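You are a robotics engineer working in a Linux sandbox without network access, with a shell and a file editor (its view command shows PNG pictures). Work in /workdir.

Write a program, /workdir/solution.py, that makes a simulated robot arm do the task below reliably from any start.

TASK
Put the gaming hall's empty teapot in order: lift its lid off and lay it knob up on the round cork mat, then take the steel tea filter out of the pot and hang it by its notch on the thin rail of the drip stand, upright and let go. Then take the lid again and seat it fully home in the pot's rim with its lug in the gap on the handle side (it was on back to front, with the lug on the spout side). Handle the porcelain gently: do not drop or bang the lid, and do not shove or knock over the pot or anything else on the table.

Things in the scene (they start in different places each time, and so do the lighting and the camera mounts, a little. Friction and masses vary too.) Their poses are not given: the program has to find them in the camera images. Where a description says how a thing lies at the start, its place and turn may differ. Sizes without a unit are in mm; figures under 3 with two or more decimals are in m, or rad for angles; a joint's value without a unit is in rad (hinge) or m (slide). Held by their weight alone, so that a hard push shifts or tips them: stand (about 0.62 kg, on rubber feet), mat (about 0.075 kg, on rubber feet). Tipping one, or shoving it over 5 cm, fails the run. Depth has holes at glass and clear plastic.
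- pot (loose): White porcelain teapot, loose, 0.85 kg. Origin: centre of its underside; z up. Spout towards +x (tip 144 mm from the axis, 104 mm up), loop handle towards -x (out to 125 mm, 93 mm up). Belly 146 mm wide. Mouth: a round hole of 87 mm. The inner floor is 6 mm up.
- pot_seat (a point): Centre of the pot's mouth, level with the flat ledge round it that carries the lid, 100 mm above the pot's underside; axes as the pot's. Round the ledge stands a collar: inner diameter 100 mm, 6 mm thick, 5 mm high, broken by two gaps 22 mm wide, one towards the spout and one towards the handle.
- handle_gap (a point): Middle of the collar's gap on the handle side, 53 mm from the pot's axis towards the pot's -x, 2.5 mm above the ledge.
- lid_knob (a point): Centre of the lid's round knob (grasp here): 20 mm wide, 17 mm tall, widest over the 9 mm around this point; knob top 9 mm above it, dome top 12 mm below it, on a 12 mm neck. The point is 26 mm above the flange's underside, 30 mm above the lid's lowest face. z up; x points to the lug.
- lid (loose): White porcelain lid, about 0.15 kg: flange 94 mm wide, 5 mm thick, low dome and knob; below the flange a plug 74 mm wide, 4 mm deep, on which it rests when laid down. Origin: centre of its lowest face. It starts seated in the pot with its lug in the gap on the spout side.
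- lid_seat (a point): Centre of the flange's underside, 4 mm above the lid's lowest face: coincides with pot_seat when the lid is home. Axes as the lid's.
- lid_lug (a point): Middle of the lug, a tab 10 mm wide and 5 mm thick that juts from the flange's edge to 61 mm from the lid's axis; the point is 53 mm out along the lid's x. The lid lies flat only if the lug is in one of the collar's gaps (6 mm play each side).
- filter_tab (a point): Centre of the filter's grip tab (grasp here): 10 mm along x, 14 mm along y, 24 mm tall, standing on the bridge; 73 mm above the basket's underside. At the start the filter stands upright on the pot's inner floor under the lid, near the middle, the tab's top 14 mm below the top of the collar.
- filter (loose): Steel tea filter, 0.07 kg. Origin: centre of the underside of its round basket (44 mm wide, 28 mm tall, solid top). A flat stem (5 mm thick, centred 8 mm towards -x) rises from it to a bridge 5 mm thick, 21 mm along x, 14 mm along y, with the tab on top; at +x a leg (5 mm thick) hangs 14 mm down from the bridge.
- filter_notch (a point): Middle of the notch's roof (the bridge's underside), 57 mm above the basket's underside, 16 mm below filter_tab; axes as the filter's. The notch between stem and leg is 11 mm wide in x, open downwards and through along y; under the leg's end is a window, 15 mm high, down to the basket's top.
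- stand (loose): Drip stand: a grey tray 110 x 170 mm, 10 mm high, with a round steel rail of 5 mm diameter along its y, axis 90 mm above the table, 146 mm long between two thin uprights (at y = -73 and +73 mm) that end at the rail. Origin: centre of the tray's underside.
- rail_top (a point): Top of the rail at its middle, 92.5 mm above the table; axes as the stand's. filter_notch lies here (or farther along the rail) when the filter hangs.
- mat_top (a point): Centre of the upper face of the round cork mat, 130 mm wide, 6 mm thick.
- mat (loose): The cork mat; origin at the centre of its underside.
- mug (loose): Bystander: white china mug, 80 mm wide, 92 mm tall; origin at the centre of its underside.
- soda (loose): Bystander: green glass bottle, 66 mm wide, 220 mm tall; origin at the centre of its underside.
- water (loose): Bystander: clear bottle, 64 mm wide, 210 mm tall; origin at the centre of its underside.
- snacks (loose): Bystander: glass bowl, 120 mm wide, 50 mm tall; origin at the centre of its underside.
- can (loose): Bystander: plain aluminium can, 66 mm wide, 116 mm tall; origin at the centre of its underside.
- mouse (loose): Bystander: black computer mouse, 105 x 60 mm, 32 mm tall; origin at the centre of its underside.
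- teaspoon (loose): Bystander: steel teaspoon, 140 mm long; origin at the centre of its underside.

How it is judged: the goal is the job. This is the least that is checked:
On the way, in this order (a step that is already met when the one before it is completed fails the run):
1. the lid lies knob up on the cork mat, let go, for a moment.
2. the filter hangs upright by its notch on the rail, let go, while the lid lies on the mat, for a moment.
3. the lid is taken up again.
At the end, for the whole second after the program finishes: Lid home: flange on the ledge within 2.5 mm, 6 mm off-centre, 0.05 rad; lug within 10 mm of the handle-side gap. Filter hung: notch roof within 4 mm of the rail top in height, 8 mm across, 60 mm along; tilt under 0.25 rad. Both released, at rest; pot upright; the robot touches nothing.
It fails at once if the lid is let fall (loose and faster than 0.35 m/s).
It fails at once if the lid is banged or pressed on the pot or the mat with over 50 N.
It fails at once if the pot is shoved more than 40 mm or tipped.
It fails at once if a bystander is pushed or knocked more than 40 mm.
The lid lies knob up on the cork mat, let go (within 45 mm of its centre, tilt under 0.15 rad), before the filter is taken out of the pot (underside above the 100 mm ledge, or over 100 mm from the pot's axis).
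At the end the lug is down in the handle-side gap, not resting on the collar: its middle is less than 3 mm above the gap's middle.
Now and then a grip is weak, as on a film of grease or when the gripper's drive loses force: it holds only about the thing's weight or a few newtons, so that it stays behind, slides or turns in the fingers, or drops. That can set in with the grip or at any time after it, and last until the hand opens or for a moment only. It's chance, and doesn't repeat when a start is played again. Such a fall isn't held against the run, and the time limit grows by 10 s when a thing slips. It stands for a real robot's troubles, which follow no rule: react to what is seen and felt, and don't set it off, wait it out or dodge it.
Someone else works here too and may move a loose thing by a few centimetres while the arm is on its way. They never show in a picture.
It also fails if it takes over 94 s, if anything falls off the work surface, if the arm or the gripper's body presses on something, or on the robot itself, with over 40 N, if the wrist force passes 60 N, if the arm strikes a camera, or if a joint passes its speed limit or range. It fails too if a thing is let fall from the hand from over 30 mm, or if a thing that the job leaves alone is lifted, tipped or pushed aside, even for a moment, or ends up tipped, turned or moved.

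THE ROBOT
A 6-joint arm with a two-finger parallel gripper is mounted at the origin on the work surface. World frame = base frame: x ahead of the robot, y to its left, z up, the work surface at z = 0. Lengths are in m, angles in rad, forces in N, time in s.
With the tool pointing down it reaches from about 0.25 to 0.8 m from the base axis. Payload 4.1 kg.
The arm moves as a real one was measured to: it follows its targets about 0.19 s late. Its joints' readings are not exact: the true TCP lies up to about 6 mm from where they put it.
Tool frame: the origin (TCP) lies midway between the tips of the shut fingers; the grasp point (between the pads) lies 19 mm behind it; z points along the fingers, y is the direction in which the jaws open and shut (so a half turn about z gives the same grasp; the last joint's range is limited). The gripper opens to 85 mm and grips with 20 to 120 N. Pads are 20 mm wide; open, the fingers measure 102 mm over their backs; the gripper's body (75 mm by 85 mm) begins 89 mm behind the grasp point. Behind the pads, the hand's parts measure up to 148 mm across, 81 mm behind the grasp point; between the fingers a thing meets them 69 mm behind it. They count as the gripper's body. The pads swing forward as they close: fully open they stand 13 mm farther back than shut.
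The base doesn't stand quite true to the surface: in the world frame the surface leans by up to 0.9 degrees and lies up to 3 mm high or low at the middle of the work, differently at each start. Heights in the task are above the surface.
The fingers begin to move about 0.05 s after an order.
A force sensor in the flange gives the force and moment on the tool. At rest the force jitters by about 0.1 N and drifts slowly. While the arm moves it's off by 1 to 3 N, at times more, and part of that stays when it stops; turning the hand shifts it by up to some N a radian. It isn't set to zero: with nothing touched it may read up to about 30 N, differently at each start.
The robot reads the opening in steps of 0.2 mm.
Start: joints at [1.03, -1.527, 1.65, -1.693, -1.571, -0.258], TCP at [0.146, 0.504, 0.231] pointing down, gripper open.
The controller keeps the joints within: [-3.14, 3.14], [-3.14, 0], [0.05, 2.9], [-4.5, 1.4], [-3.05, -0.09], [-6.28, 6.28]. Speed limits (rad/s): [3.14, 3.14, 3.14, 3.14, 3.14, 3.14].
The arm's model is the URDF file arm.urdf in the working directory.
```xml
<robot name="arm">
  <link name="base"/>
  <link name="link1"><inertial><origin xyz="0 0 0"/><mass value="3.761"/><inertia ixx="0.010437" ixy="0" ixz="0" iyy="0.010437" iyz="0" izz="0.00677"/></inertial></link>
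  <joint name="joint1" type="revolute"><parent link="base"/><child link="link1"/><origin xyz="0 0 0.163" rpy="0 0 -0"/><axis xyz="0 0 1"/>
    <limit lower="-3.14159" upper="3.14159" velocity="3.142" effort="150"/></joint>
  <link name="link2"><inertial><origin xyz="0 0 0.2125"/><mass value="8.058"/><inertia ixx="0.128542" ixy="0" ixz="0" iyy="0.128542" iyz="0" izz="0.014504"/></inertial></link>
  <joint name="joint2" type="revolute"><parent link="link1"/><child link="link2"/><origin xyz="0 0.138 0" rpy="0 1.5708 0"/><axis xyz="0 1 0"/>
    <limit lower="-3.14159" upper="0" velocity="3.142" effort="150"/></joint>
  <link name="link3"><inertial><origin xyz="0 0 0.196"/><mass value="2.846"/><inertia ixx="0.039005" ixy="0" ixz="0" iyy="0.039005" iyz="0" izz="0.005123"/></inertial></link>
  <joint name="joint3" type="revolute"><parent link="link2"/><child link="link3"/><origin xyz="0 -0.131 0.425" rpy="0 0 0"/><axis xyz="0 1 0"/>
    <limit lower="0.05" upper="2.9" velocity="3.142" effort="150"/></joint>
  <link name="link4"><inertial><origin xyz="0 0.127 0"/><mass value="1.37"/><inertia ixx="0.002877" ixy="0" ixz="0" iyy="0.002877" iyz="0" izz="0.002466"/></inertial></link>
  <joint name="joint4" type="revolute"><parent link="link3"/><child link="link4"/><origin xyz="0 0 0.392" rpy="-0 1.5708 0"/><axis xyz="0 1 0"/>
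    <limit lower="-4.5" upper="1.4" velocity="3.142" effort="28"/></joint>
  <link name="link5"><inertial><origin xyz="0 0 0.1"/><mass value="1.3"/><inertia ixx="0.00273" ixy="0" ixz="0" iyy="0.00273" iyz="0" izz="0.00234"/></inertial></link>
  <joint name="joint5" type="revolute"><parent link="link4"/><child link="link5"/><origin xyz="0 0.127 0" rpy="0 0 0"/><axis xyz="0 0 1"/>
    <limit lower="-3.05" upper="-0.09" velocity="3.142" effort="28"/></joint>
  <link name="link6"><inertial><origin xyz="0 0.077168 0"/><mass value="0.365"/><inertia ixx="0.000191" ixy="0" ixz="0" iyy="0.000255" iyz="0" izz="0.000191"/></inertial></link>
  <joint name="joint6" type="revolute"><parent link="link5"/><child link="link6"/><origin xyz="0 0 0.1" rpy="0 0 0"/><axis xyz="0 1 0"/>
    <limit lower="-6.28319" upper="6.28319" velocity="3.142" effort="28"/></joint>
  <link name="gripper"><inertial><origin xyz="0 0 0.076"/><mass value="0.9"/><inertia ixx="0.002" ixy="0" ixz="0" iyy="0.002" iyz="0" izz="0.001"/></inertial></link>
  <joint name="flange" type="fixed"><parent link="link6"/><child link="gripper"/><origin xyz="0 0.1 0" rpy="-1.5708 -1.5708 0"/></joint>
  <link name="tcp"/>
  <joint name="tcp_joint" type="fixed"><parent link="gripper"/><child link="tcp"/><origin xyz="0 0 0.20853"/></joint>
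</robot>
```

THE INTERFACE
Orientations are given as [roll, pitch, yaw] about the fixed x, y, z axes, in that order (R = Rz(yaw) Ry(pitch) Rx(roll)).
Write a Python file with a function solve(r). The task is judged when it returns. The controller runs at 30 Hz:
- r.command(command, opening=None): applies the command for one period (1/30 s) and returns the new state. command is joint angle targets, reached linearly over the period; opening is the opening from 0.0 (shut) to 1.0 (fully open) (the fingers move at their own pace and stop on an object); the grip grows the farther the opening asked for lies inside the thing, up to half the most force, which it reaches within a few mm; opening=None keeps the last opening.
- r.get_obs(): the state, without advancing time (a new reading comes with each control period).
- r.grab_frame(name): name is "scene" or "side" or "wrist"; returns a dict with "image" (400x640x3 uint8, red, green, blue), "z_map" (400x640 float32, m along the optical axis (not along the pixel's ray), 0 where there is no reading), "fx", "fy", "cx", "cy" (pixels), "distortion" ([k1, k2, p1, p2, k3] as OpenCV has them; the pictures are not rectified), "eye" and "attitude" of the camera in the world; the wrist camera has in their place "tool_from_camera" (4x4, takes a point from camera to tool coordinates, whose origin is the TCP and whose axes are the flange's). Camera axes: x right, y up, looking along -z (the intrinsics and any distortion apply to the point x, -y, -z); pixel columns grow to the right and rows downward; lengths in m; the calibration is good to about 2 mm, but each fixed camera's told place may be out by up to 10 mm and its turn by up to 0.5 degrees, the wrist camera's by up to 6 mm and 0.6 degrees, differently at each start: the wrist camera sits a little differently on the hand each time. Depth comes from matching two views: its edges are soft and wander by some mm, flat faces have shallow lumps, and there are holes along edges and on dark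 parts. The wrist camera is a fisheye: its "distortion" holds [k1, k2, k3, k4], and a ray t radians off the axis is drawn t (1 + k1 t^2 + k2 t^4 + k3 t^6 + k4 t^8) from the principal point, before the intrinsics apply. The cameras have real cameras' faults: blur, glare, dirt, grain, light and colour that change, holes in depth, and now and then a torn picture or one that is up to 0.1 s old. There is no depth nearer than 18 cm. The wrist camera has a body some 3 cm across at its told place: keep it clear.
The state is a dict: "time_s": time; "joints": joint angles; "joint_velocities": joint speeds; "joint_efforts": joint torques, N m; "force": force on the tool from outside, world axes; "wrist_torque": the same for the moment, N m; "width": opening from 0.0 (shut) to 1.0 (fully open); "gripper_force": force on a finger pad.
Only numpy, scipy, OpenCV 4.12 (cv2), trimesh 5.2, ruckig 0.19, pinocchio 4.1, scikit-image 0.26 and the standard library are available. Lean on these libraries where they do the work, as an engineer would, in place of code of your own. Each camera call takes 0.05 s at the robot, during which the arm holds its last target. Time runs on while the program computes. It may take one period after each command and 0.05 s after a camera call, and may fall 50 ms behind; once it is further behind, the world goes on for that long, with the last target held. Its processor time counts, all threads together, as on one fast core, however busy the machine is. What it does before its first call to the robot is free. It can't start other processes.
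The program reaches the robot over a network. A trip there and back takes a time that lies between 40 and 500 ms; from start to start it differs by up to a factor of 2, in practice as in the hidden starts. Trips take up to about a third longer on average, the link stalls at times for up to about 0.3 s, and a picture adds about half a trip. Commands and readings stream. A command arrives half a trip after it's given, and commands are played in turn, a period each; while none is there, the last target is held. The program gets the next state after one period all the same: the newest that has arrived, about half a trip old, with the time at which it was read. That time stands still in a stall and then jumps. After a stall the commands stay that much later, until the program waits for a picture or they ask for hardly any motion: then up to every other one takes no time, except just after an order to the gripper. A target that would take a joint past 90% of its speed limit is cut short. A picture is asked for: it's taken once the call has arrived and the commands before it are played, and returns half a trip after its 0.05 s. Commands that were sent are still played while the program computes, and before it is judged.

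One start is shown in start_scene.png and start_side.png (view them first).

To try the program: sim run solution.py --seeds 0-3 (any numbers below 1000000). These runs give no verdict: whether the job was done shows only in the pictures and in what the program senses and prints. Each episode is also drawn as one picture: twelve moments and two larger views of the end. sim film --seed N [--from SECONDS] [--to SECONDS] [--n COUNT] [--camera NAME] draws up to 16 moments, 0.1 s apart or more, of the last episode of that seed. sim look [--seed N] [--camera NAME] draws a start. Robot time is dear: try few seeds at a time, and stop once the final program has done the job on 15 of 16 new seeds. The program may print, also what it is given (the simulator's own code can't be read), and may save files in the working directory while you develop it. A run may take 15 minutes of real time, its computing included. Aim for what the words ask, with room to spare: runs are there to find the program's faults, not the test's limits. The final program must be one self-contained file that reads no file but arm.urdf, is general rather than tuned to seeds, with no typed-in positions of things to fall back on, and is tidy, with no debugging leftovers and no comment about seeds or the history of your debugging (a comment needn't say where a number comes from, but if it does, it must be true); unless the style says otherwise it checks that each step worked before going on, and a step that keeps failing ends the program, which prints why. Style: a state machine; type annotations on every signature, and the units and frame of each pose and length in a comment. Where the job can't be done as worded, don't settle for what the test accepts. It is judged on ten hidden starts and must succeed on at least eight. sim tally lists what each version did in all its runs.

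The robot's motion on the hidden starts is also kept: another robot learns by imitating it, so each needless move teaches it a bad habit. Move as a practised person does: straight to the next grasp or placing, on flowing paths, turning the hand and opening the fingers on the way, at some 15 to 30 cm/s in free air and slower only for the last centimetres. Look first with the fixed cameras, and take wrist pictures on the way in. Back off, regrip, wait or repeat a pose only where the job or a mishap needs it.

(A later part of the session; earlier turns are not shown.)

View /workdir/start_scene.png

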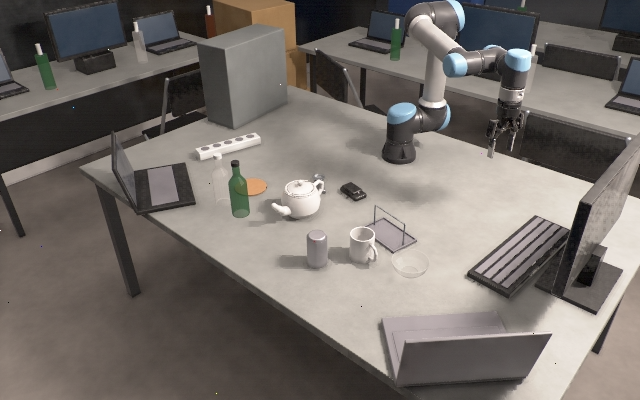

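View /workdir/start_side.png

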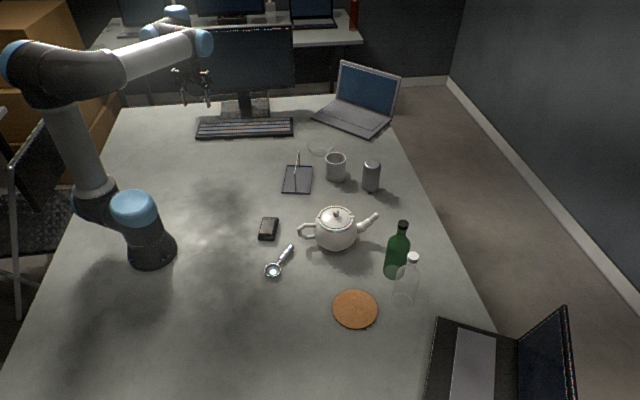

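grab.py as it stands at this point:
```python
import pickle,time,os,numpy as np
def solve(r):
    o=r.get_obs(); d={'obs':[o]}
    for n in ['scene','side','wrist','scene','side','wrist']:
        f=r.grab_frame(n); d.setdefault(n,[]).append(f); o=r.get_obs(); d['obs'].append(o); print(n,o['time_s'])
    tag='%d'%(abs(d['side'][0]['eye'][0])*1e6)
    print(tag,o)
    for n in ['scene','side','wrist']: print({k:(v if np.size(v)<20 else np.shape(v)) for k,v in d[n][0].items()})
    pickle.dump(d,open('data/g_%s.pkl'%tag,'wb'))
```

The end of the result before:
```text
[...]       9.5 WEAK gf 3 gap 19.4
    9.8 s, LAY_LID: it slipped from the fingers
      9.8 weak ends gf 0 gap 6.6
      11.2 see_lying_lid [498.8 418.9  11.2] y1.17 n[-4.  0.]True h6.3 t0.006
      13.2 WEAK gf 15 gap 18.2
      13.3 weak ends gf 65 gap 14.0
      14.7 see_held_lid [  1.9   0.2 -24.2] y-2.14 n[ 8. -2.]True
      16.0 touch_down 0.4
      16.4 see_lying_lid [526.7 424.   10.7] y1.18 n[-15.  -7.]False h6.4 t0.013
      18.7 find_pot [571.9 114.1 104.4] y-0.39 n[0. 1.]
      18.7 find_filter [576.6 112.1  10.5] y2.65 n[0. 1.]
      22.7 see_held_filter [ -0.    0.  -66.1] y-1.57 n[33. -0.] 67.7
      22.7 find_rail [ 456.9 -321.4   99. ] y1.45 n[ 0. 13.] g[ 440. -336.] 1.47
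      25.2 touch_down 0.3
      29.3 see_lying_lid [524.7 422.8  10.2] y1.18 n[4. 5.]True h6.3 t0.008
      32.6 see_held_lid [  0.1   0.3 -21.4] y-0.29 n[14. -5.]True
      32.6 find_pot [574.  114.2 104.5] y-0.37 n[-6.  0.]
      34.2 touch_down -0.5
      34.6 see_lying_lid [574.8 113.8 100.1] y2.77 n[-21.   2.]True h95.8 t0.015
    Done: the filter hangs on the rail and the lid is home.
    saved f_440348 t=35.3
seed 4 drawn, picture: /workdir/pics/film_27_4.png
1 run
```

```bash
cd /workdir; sed -i '/print/d; s/; print(n,o\[.time_s.\])//' grab.py; cat > grab.py <<'E'
import pickle
def solve(r):
    d={'obs':[r.get_obs()]}
    for n in ['wrist','scene','side','wrist']: d.setdefault(n,[]).append(r.grab_frame(n))
    pickle.dump(d,open('data/h_%d.pkl'%(abs(d['side'][0]['eye'][0])*1e6),'wb'))
E
sim run grab.py --seeds 100-123 | tail -1
cat > t5.py <<'E'
exec(open('load.py').read())
ims=[];ims2=[]
for fn in sorted(glob.glob('data/h_*')):
    d=pickle.load(open(fn,'rb'))
    L=survey([fixed_view(d[n][0]) for n in('scene','side')])
    im=lib.ortho(d['side'][0])
    px=lambda p:(int((p[1]+.5)/.002),int((p[0]-.2)/.002))
    cv2.circle(im,px(L.pot),36,(0,0,255),2);cv2.circle(im,px(L.mat),32,(0,255,0),2);cv2.line(im,px(L.stand-.085*heading(L.rail_yaw)),px(L.stand+.085*heading(L.rail_yaw)),(255,0,0),2)
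    for b in L.bottles: cv2.circle(im,px(b),1,(255,0,255))
    ims.append(im);o=[]
    for f in d['wrist']:
        ln=Lens(f);m=calibrate_wrist(ln,f);o.append(((m-f['tool_from_camera'])[:3,3]*1e3).round(1))
    print(fn,*o,np.median(f['image']))
    im=f['image'][...,::-1].astype(float);im=np.clip(im/np.median(im)*128,0,255).astype(np.uint8)
    im=cv2.resize(im,None,fx=2,fy=2,interpolation=cv2.INTER_CUBIC)
    hw=PAD_HALF;zt=OPEN_TIP;g=.0425;E=[]
    for s in(-1,1):E+=[([-hw,s*g,zt],[hw,s*g,zt]),([-hw,s*g,zt],[-hw,s*g,zt-0.05])]
    for a,b in ln.project(np.array(E),m): cv2.line(im,tuple((a*2+1).astype(int)),tuple((b*2+1).astype(int)),(0,0,255))
    ims2.append(im[450:700,380:880])
grid(ims,4);grid(ims2,4,'m2.png')
E
python t5.py
```

View /workdir/m.png

View /workdir/m2.png

```text
24 run
data/h_388108.pkl [1.4 0.6 5.4] [1.4 0.6 5.4] 23.0
data/h_388293.pkl [-1.9  0.2  4.7] [-1.9  0.2  4.7] 99.0
data/h_391592.pkl [-0.  -0.  -0.6] [ 0.2 -0.  -0.6] 50.0
data/h_394337.pkl [-2.4 -2.6  4.4] [-2.5 -2.8  4.4] 33.0
data/h_395751.pkl [ 0.7 -2.2  2.9] [ 0.7 -2.2  2.9] 141.0
data/h_400678.pkl [ 4.  -0.8  5. ] [ 4.  -0.8  5. ] 74.0
data/h_402095.pkl [-3.   3.6  1.1] [-3.   3.6  1.1] 180.0
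data/h_404298.pkl [ 0.1 -0.6  3.5] [ 0.1 -0.6  3.5] 129.0
data/h_409879.pkl [ 0.3  0.6 -0.3] [ 0.3  0.6 -0.3] 49.0
data/h_409941.pkl [ 2.5  1.4 -0.1] [ 2.5  1.4 -0.1] 39.0
data/h_411599.pkl [-2.6 -4.6  4.1] [-2.6 -4.6  4.1] 151.0
data/h_412390.pkl [-2.2  2.6  0.4] [-2.2  2.6  0.4] 91.0
data/h_413187.pkl [-6.7  4.   1. ] [-6.7  4.   1. ] 76.0
data/h_413733.pkl [-6.9 -0.4  3. ] [-6.9 -0.4  3. ] 53.0
data/h_415210.pkl [-3.7 -4.8  3.4] [-3.7 -4.8  3.4] 46.0
data/h_415491.pkl [0.9 0.  4.9] [0.9 0.  4.9] 73.0
data/h_417949.pkl [-4.2  0.4 -2.1] [-4.2  0.4 -2.1] 27.0
data/h_426546.pkl [-3.9  1.4 -3.2] [-3.8  1.4 -2.8] 32.0
data/h_427292.pkl [1.1 2.  4. ] [1.3 2.  4.1] 54.0
data/h_428084.pkl [-5.2 -3.   5.2] [-5.2 -3.   5.2] 143.0
data/h_429616.pkl [2.2 1.2 3.3] [2.2 1.2 3.3] 90.0
data/h_430313.pkl [-4.1  1.  -3.1] [-4.1  1.  -3.1] 143.0
data/h_430314.pkl [-1.8 -1.   1.4] [-1.8 -1.   1.4] 27.0
data/h_438353.pkl [-0.8  1.4  5.2] [-0.8  1.4  5.2] 86.0
```

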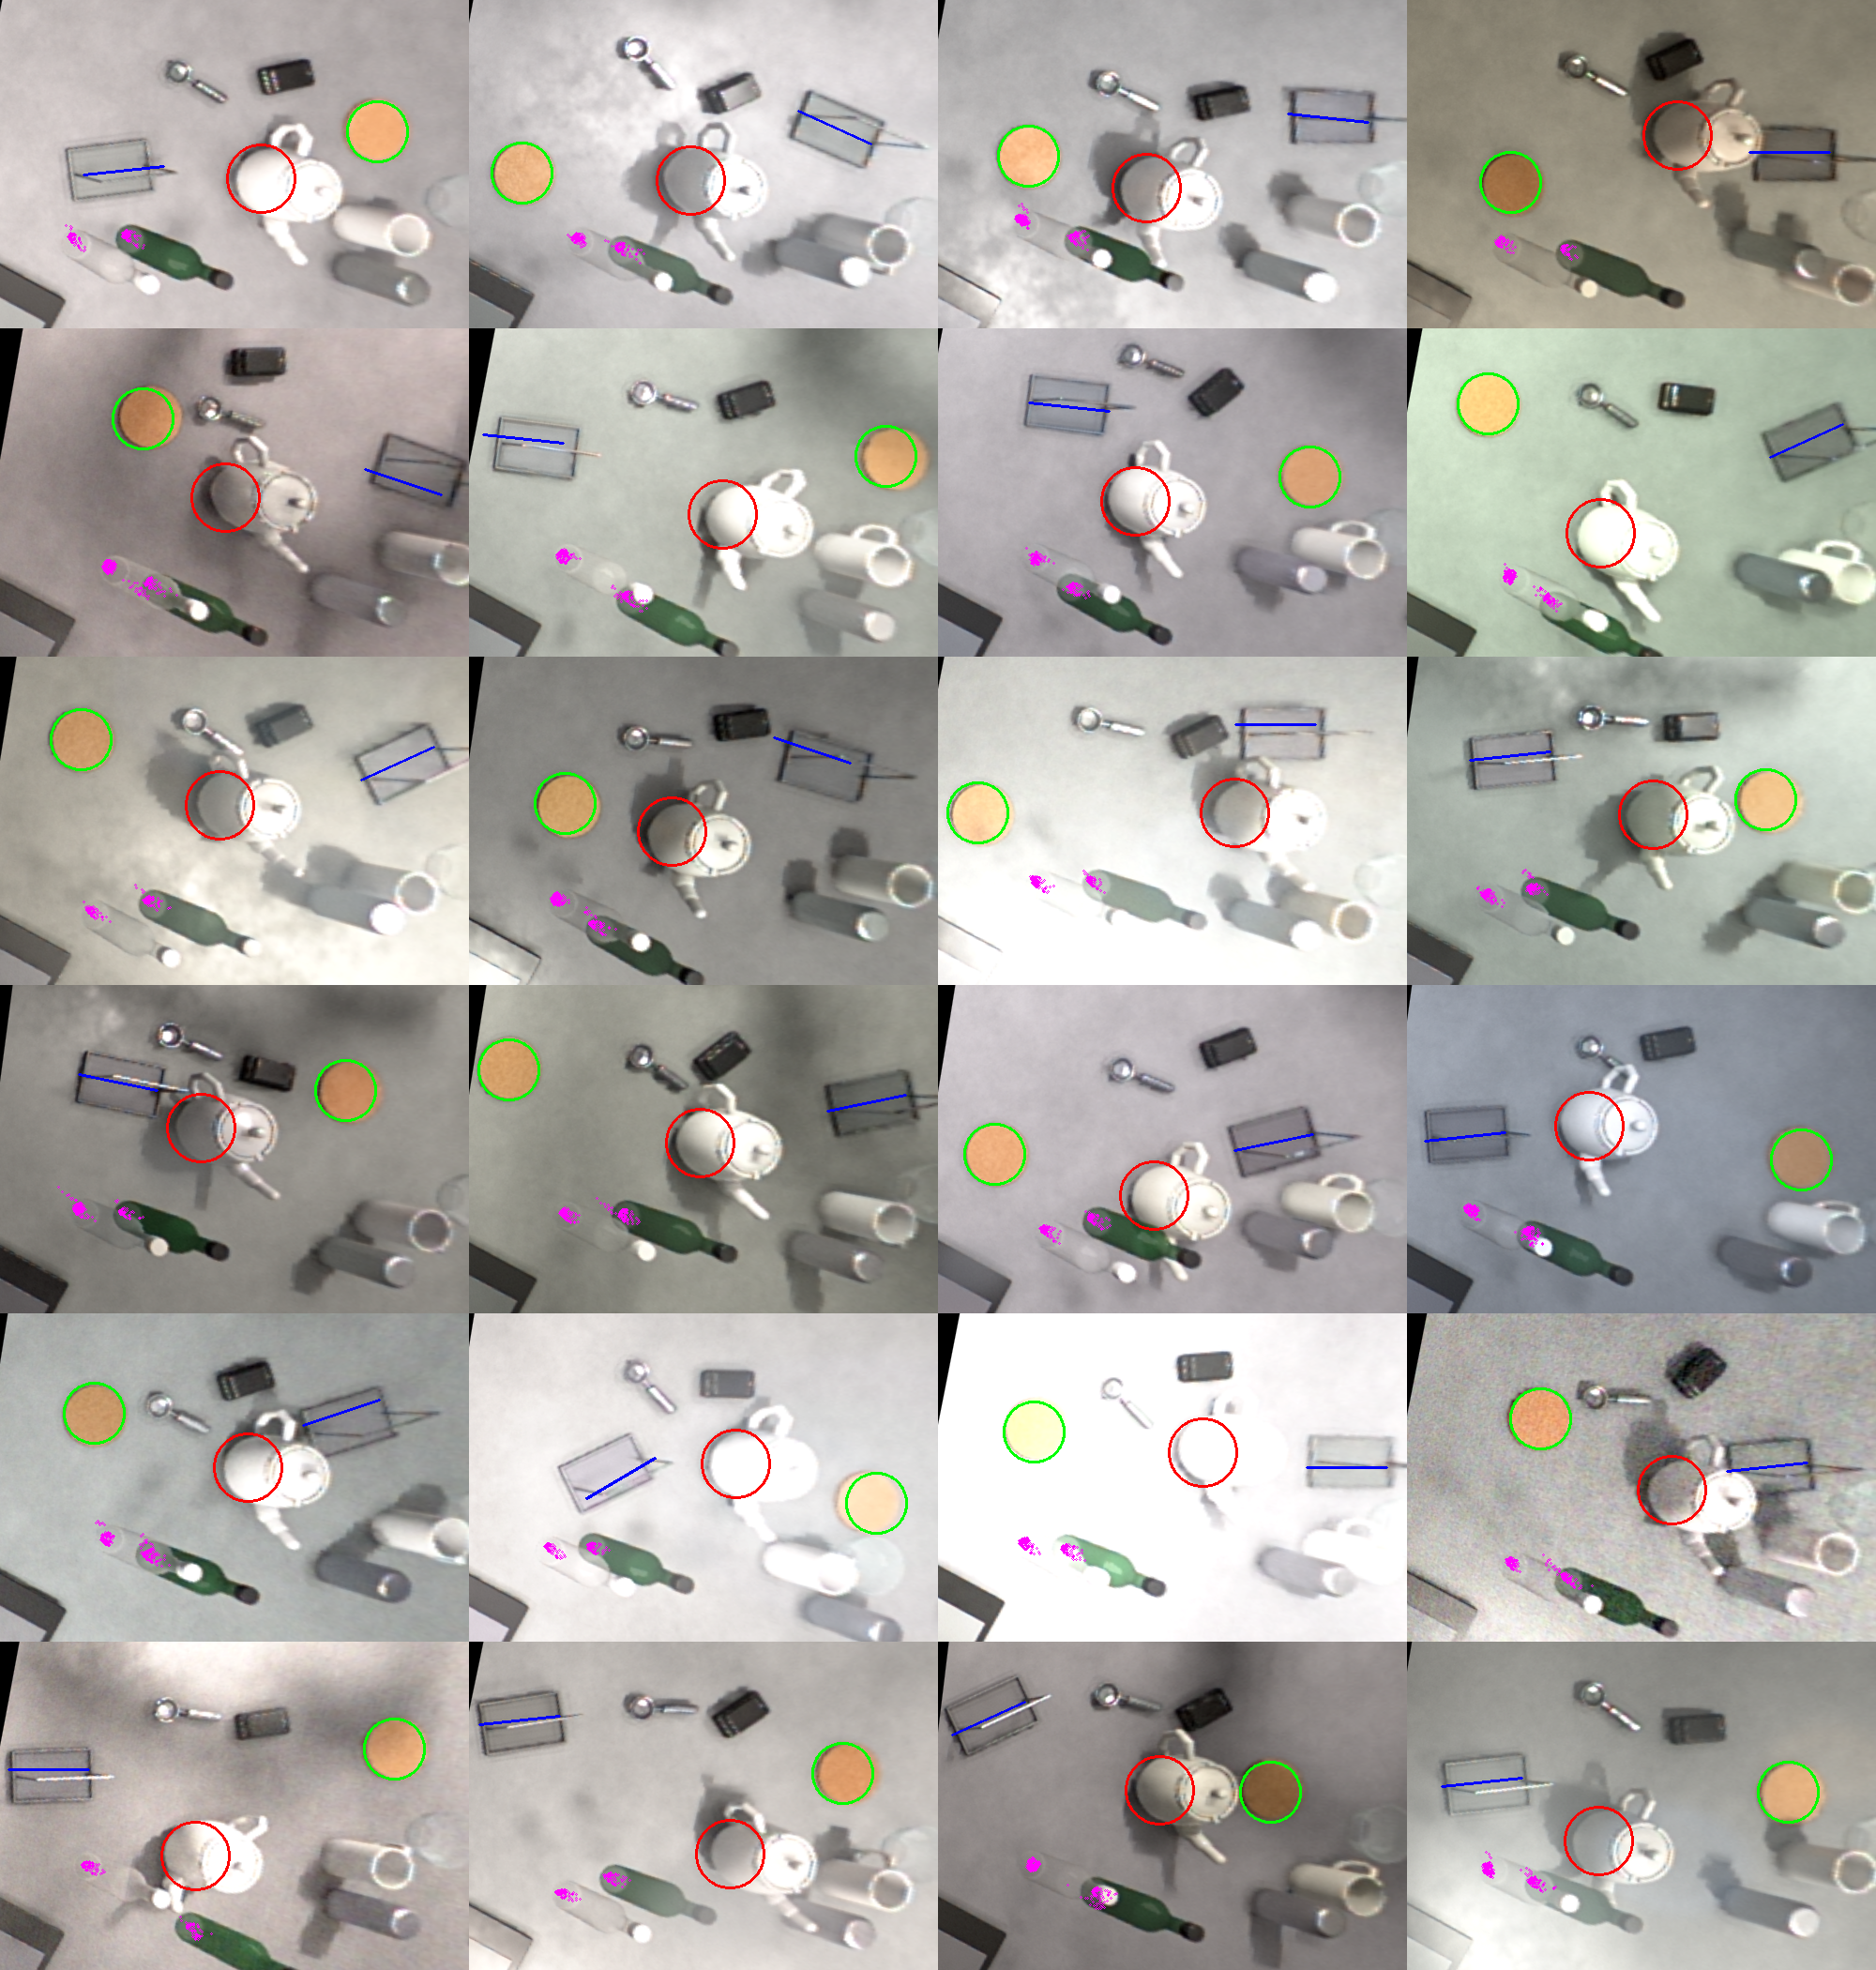

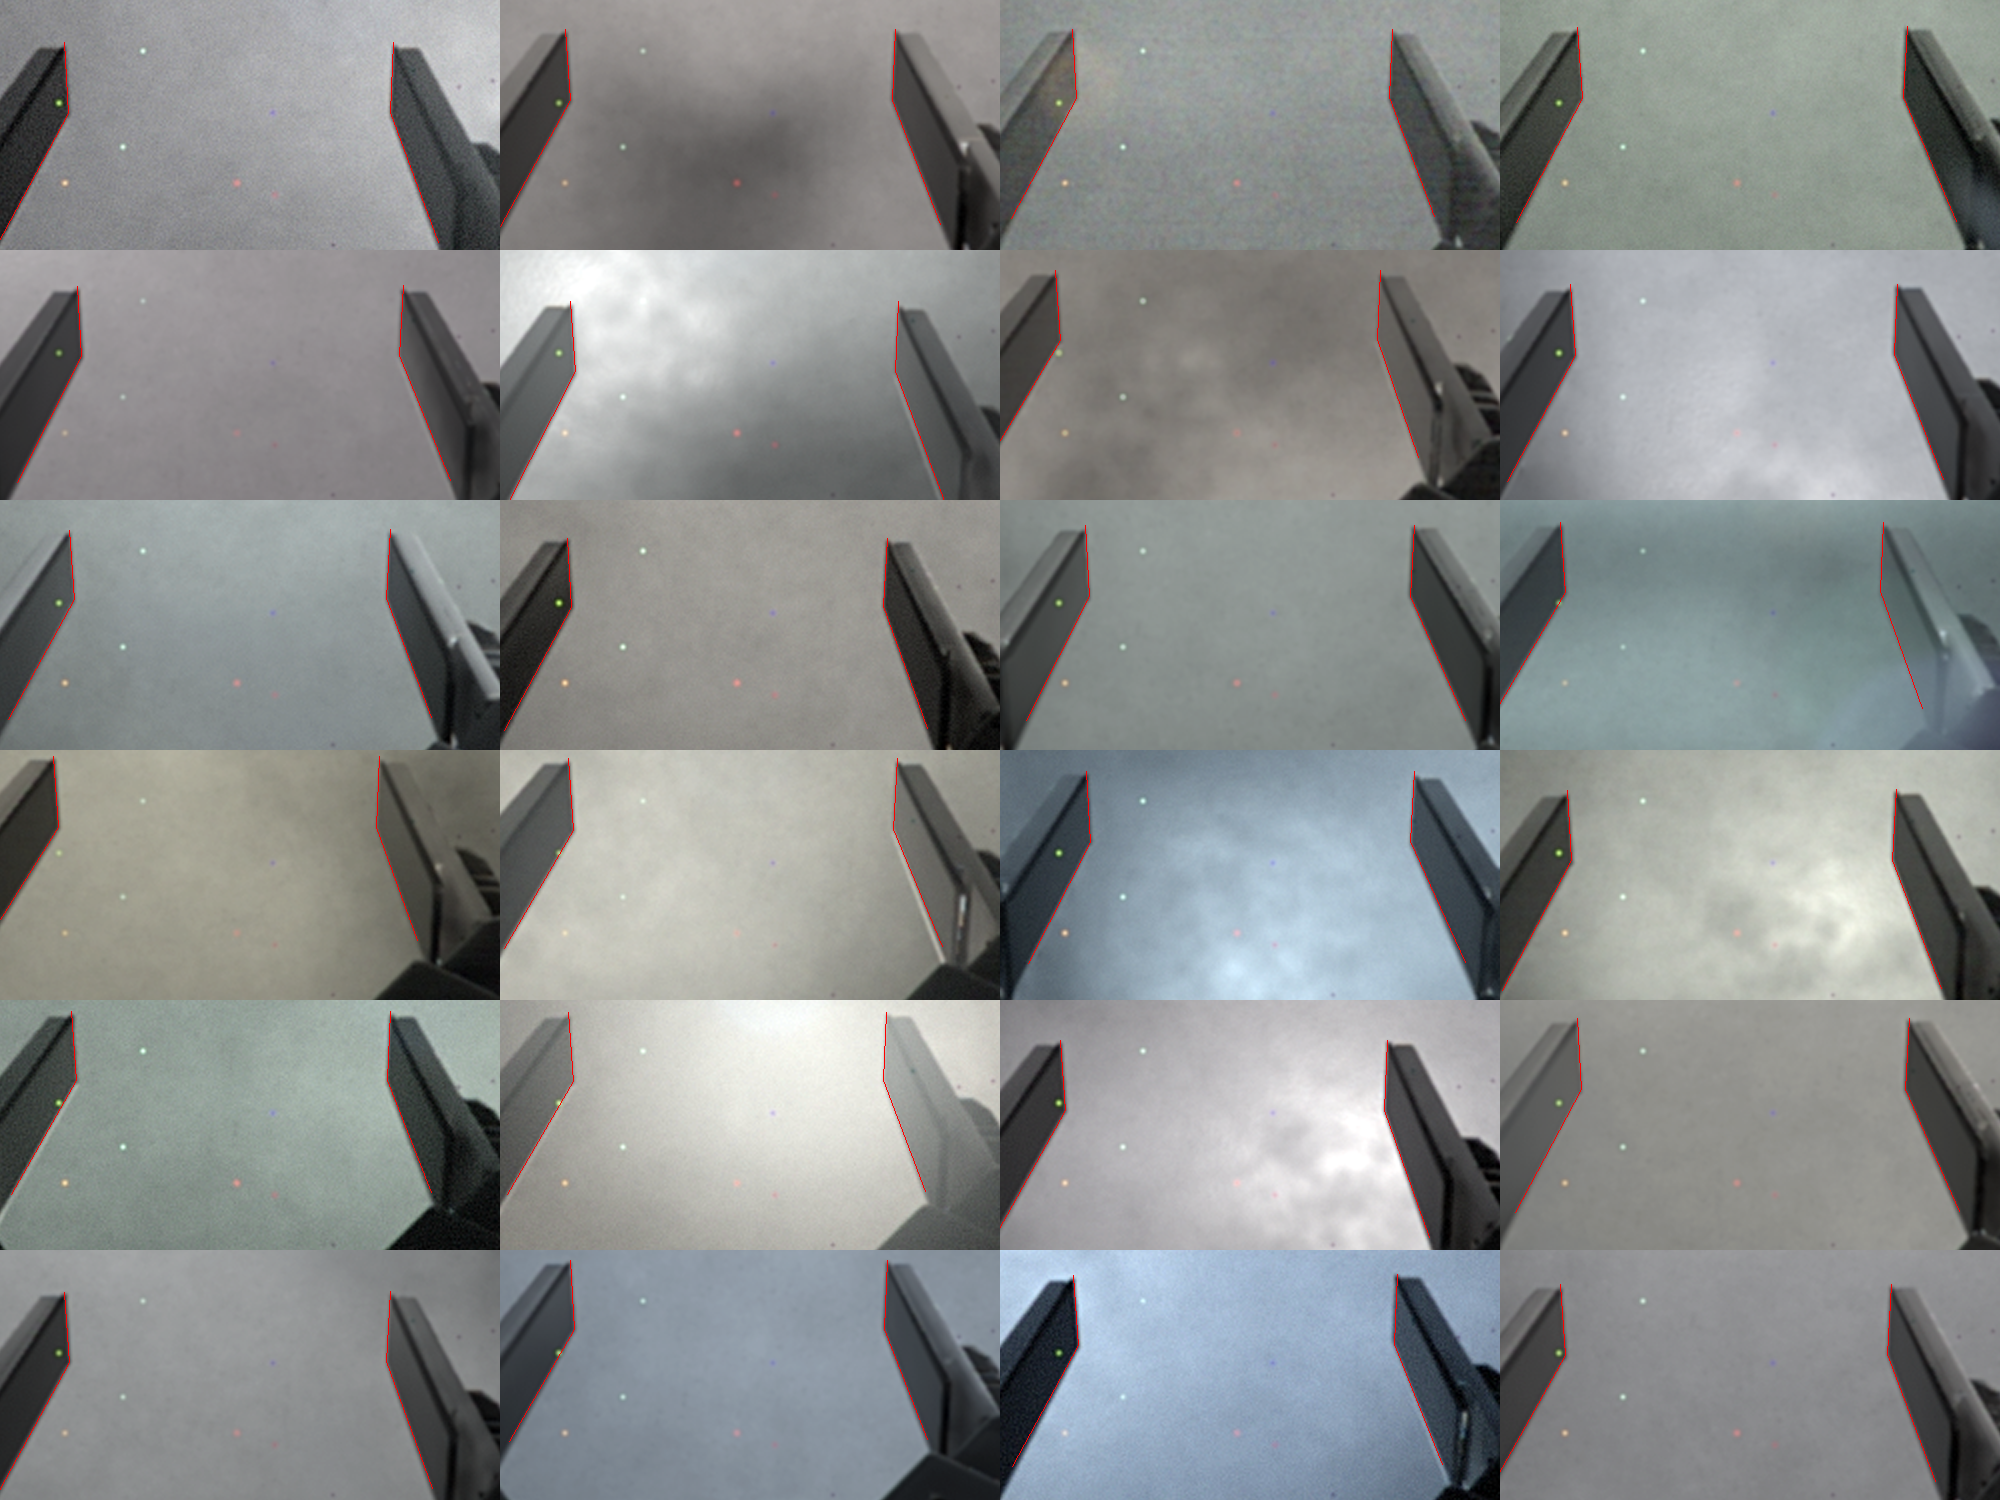

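```bash
cd /workdir; cat > pk.py <<'E'
import sys,pickle,lib,glob,numpy as np,cv2
for fn in sorted(glob.glob('data/r_*')):
    L=pickle.load(open(fn,'rb'))['log'];F=np.array([o['force'] for _,_,o in L]);t=[o['time_s'] for _,_,o in L];g=np.array([o['gripper_force'] for _,_,o in L])
    gi=[i for i in range(1,len(g)) if g[i]>40 and g[i-1]<=40 and g[max(i-6,0)]<1];ri=[i for i in range(1,len(g)) if L[i][1]>0 and L[i-1][1]==0]
    print(fn,'grip',[(round(F[i-3:i+3,2].max()-F[i-8,2]),round(F[i+1,2]-F[i-8,2])) for i in gi],'rel',[round(F[i-3:i+8,2].max()-F[i-12,2]) for i in ri])
L=pickle.load(open('data/'+sys.argv[1]+'.pkl','rb'))['log'];t=np.array([o['time_s'] for _,_,o in L]);T=np.array([lib.fk(o['joints']) for _,_,o in L]);P=T[:,:3,3]
v=np.linalg.norm(P[2:]-P[:-2],axis=1)/np.maximum(t[2:]-t[:-2],1e-3);im=np.full((700,1800,3),255,np.uint8)
yaw=np.unwrap(np.arctan2(T[:,1,0],T[:,0,0]))
for y,tt,c in((v*1500,t[1:-1],(0,0,255)),(P[:,2]*2000,t,(255,0,0)),(yaw*100+100,t,(0,150,0))):cv2.polylines(im,[np.c_[tt*60,690-y].astype(np.int32)],False,c)
cv2.imwrite('m.png',im)
E
python pk.py r_438746
```

View /workdir/m.png

```text
data/r_381864.pkl grip [(10, 8), (10, 4), (15, 10)] rel [14, 5, 10]
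data/r_390318.pkl grip [(9, 5), (2, 1), (15, 9)] rel [14, 10, 9]
data/r_397310.pkl grip [(8, 5), (5, 2), (26, 17)] rel [15, 3, 8]
data/r_411006.pkl grip [(7, 3), (4, 2), (10, 5)] rel [14, 10, 9]
data/r_416782.pkl grip [(18, 16), (6, 4), (23, 20)] rel [8, 9, 6]
data/r_418892.pkl grip [(16, 13), (8, 3), (22, 17)] rel [9, 10, 12]
data/r_425406.pkl grip [(9, 6), (6, 1), (21, 10)] rel [14, 8, 9]
data/r_428235.pkl grip [(8, 5), (5, 3), (12, 5)] rel [14, 11, 13]
data/r_435216.pkl grip [(9, 4), (3, 1), (11, 7)] rel [16, 12, 11]
data/r_438746.pkl grip [(11, 6), (4, 1), (9, 6)] rel [16, 10, 12]
data/r_440348.pkl grip [(7, 3), (4, 1), (9, 4)] rel [10, 9, 11]
data/r_443396.pkl grip [(6, 3), (5, 2), (13, 6)] rel [15, 8, 11]
```

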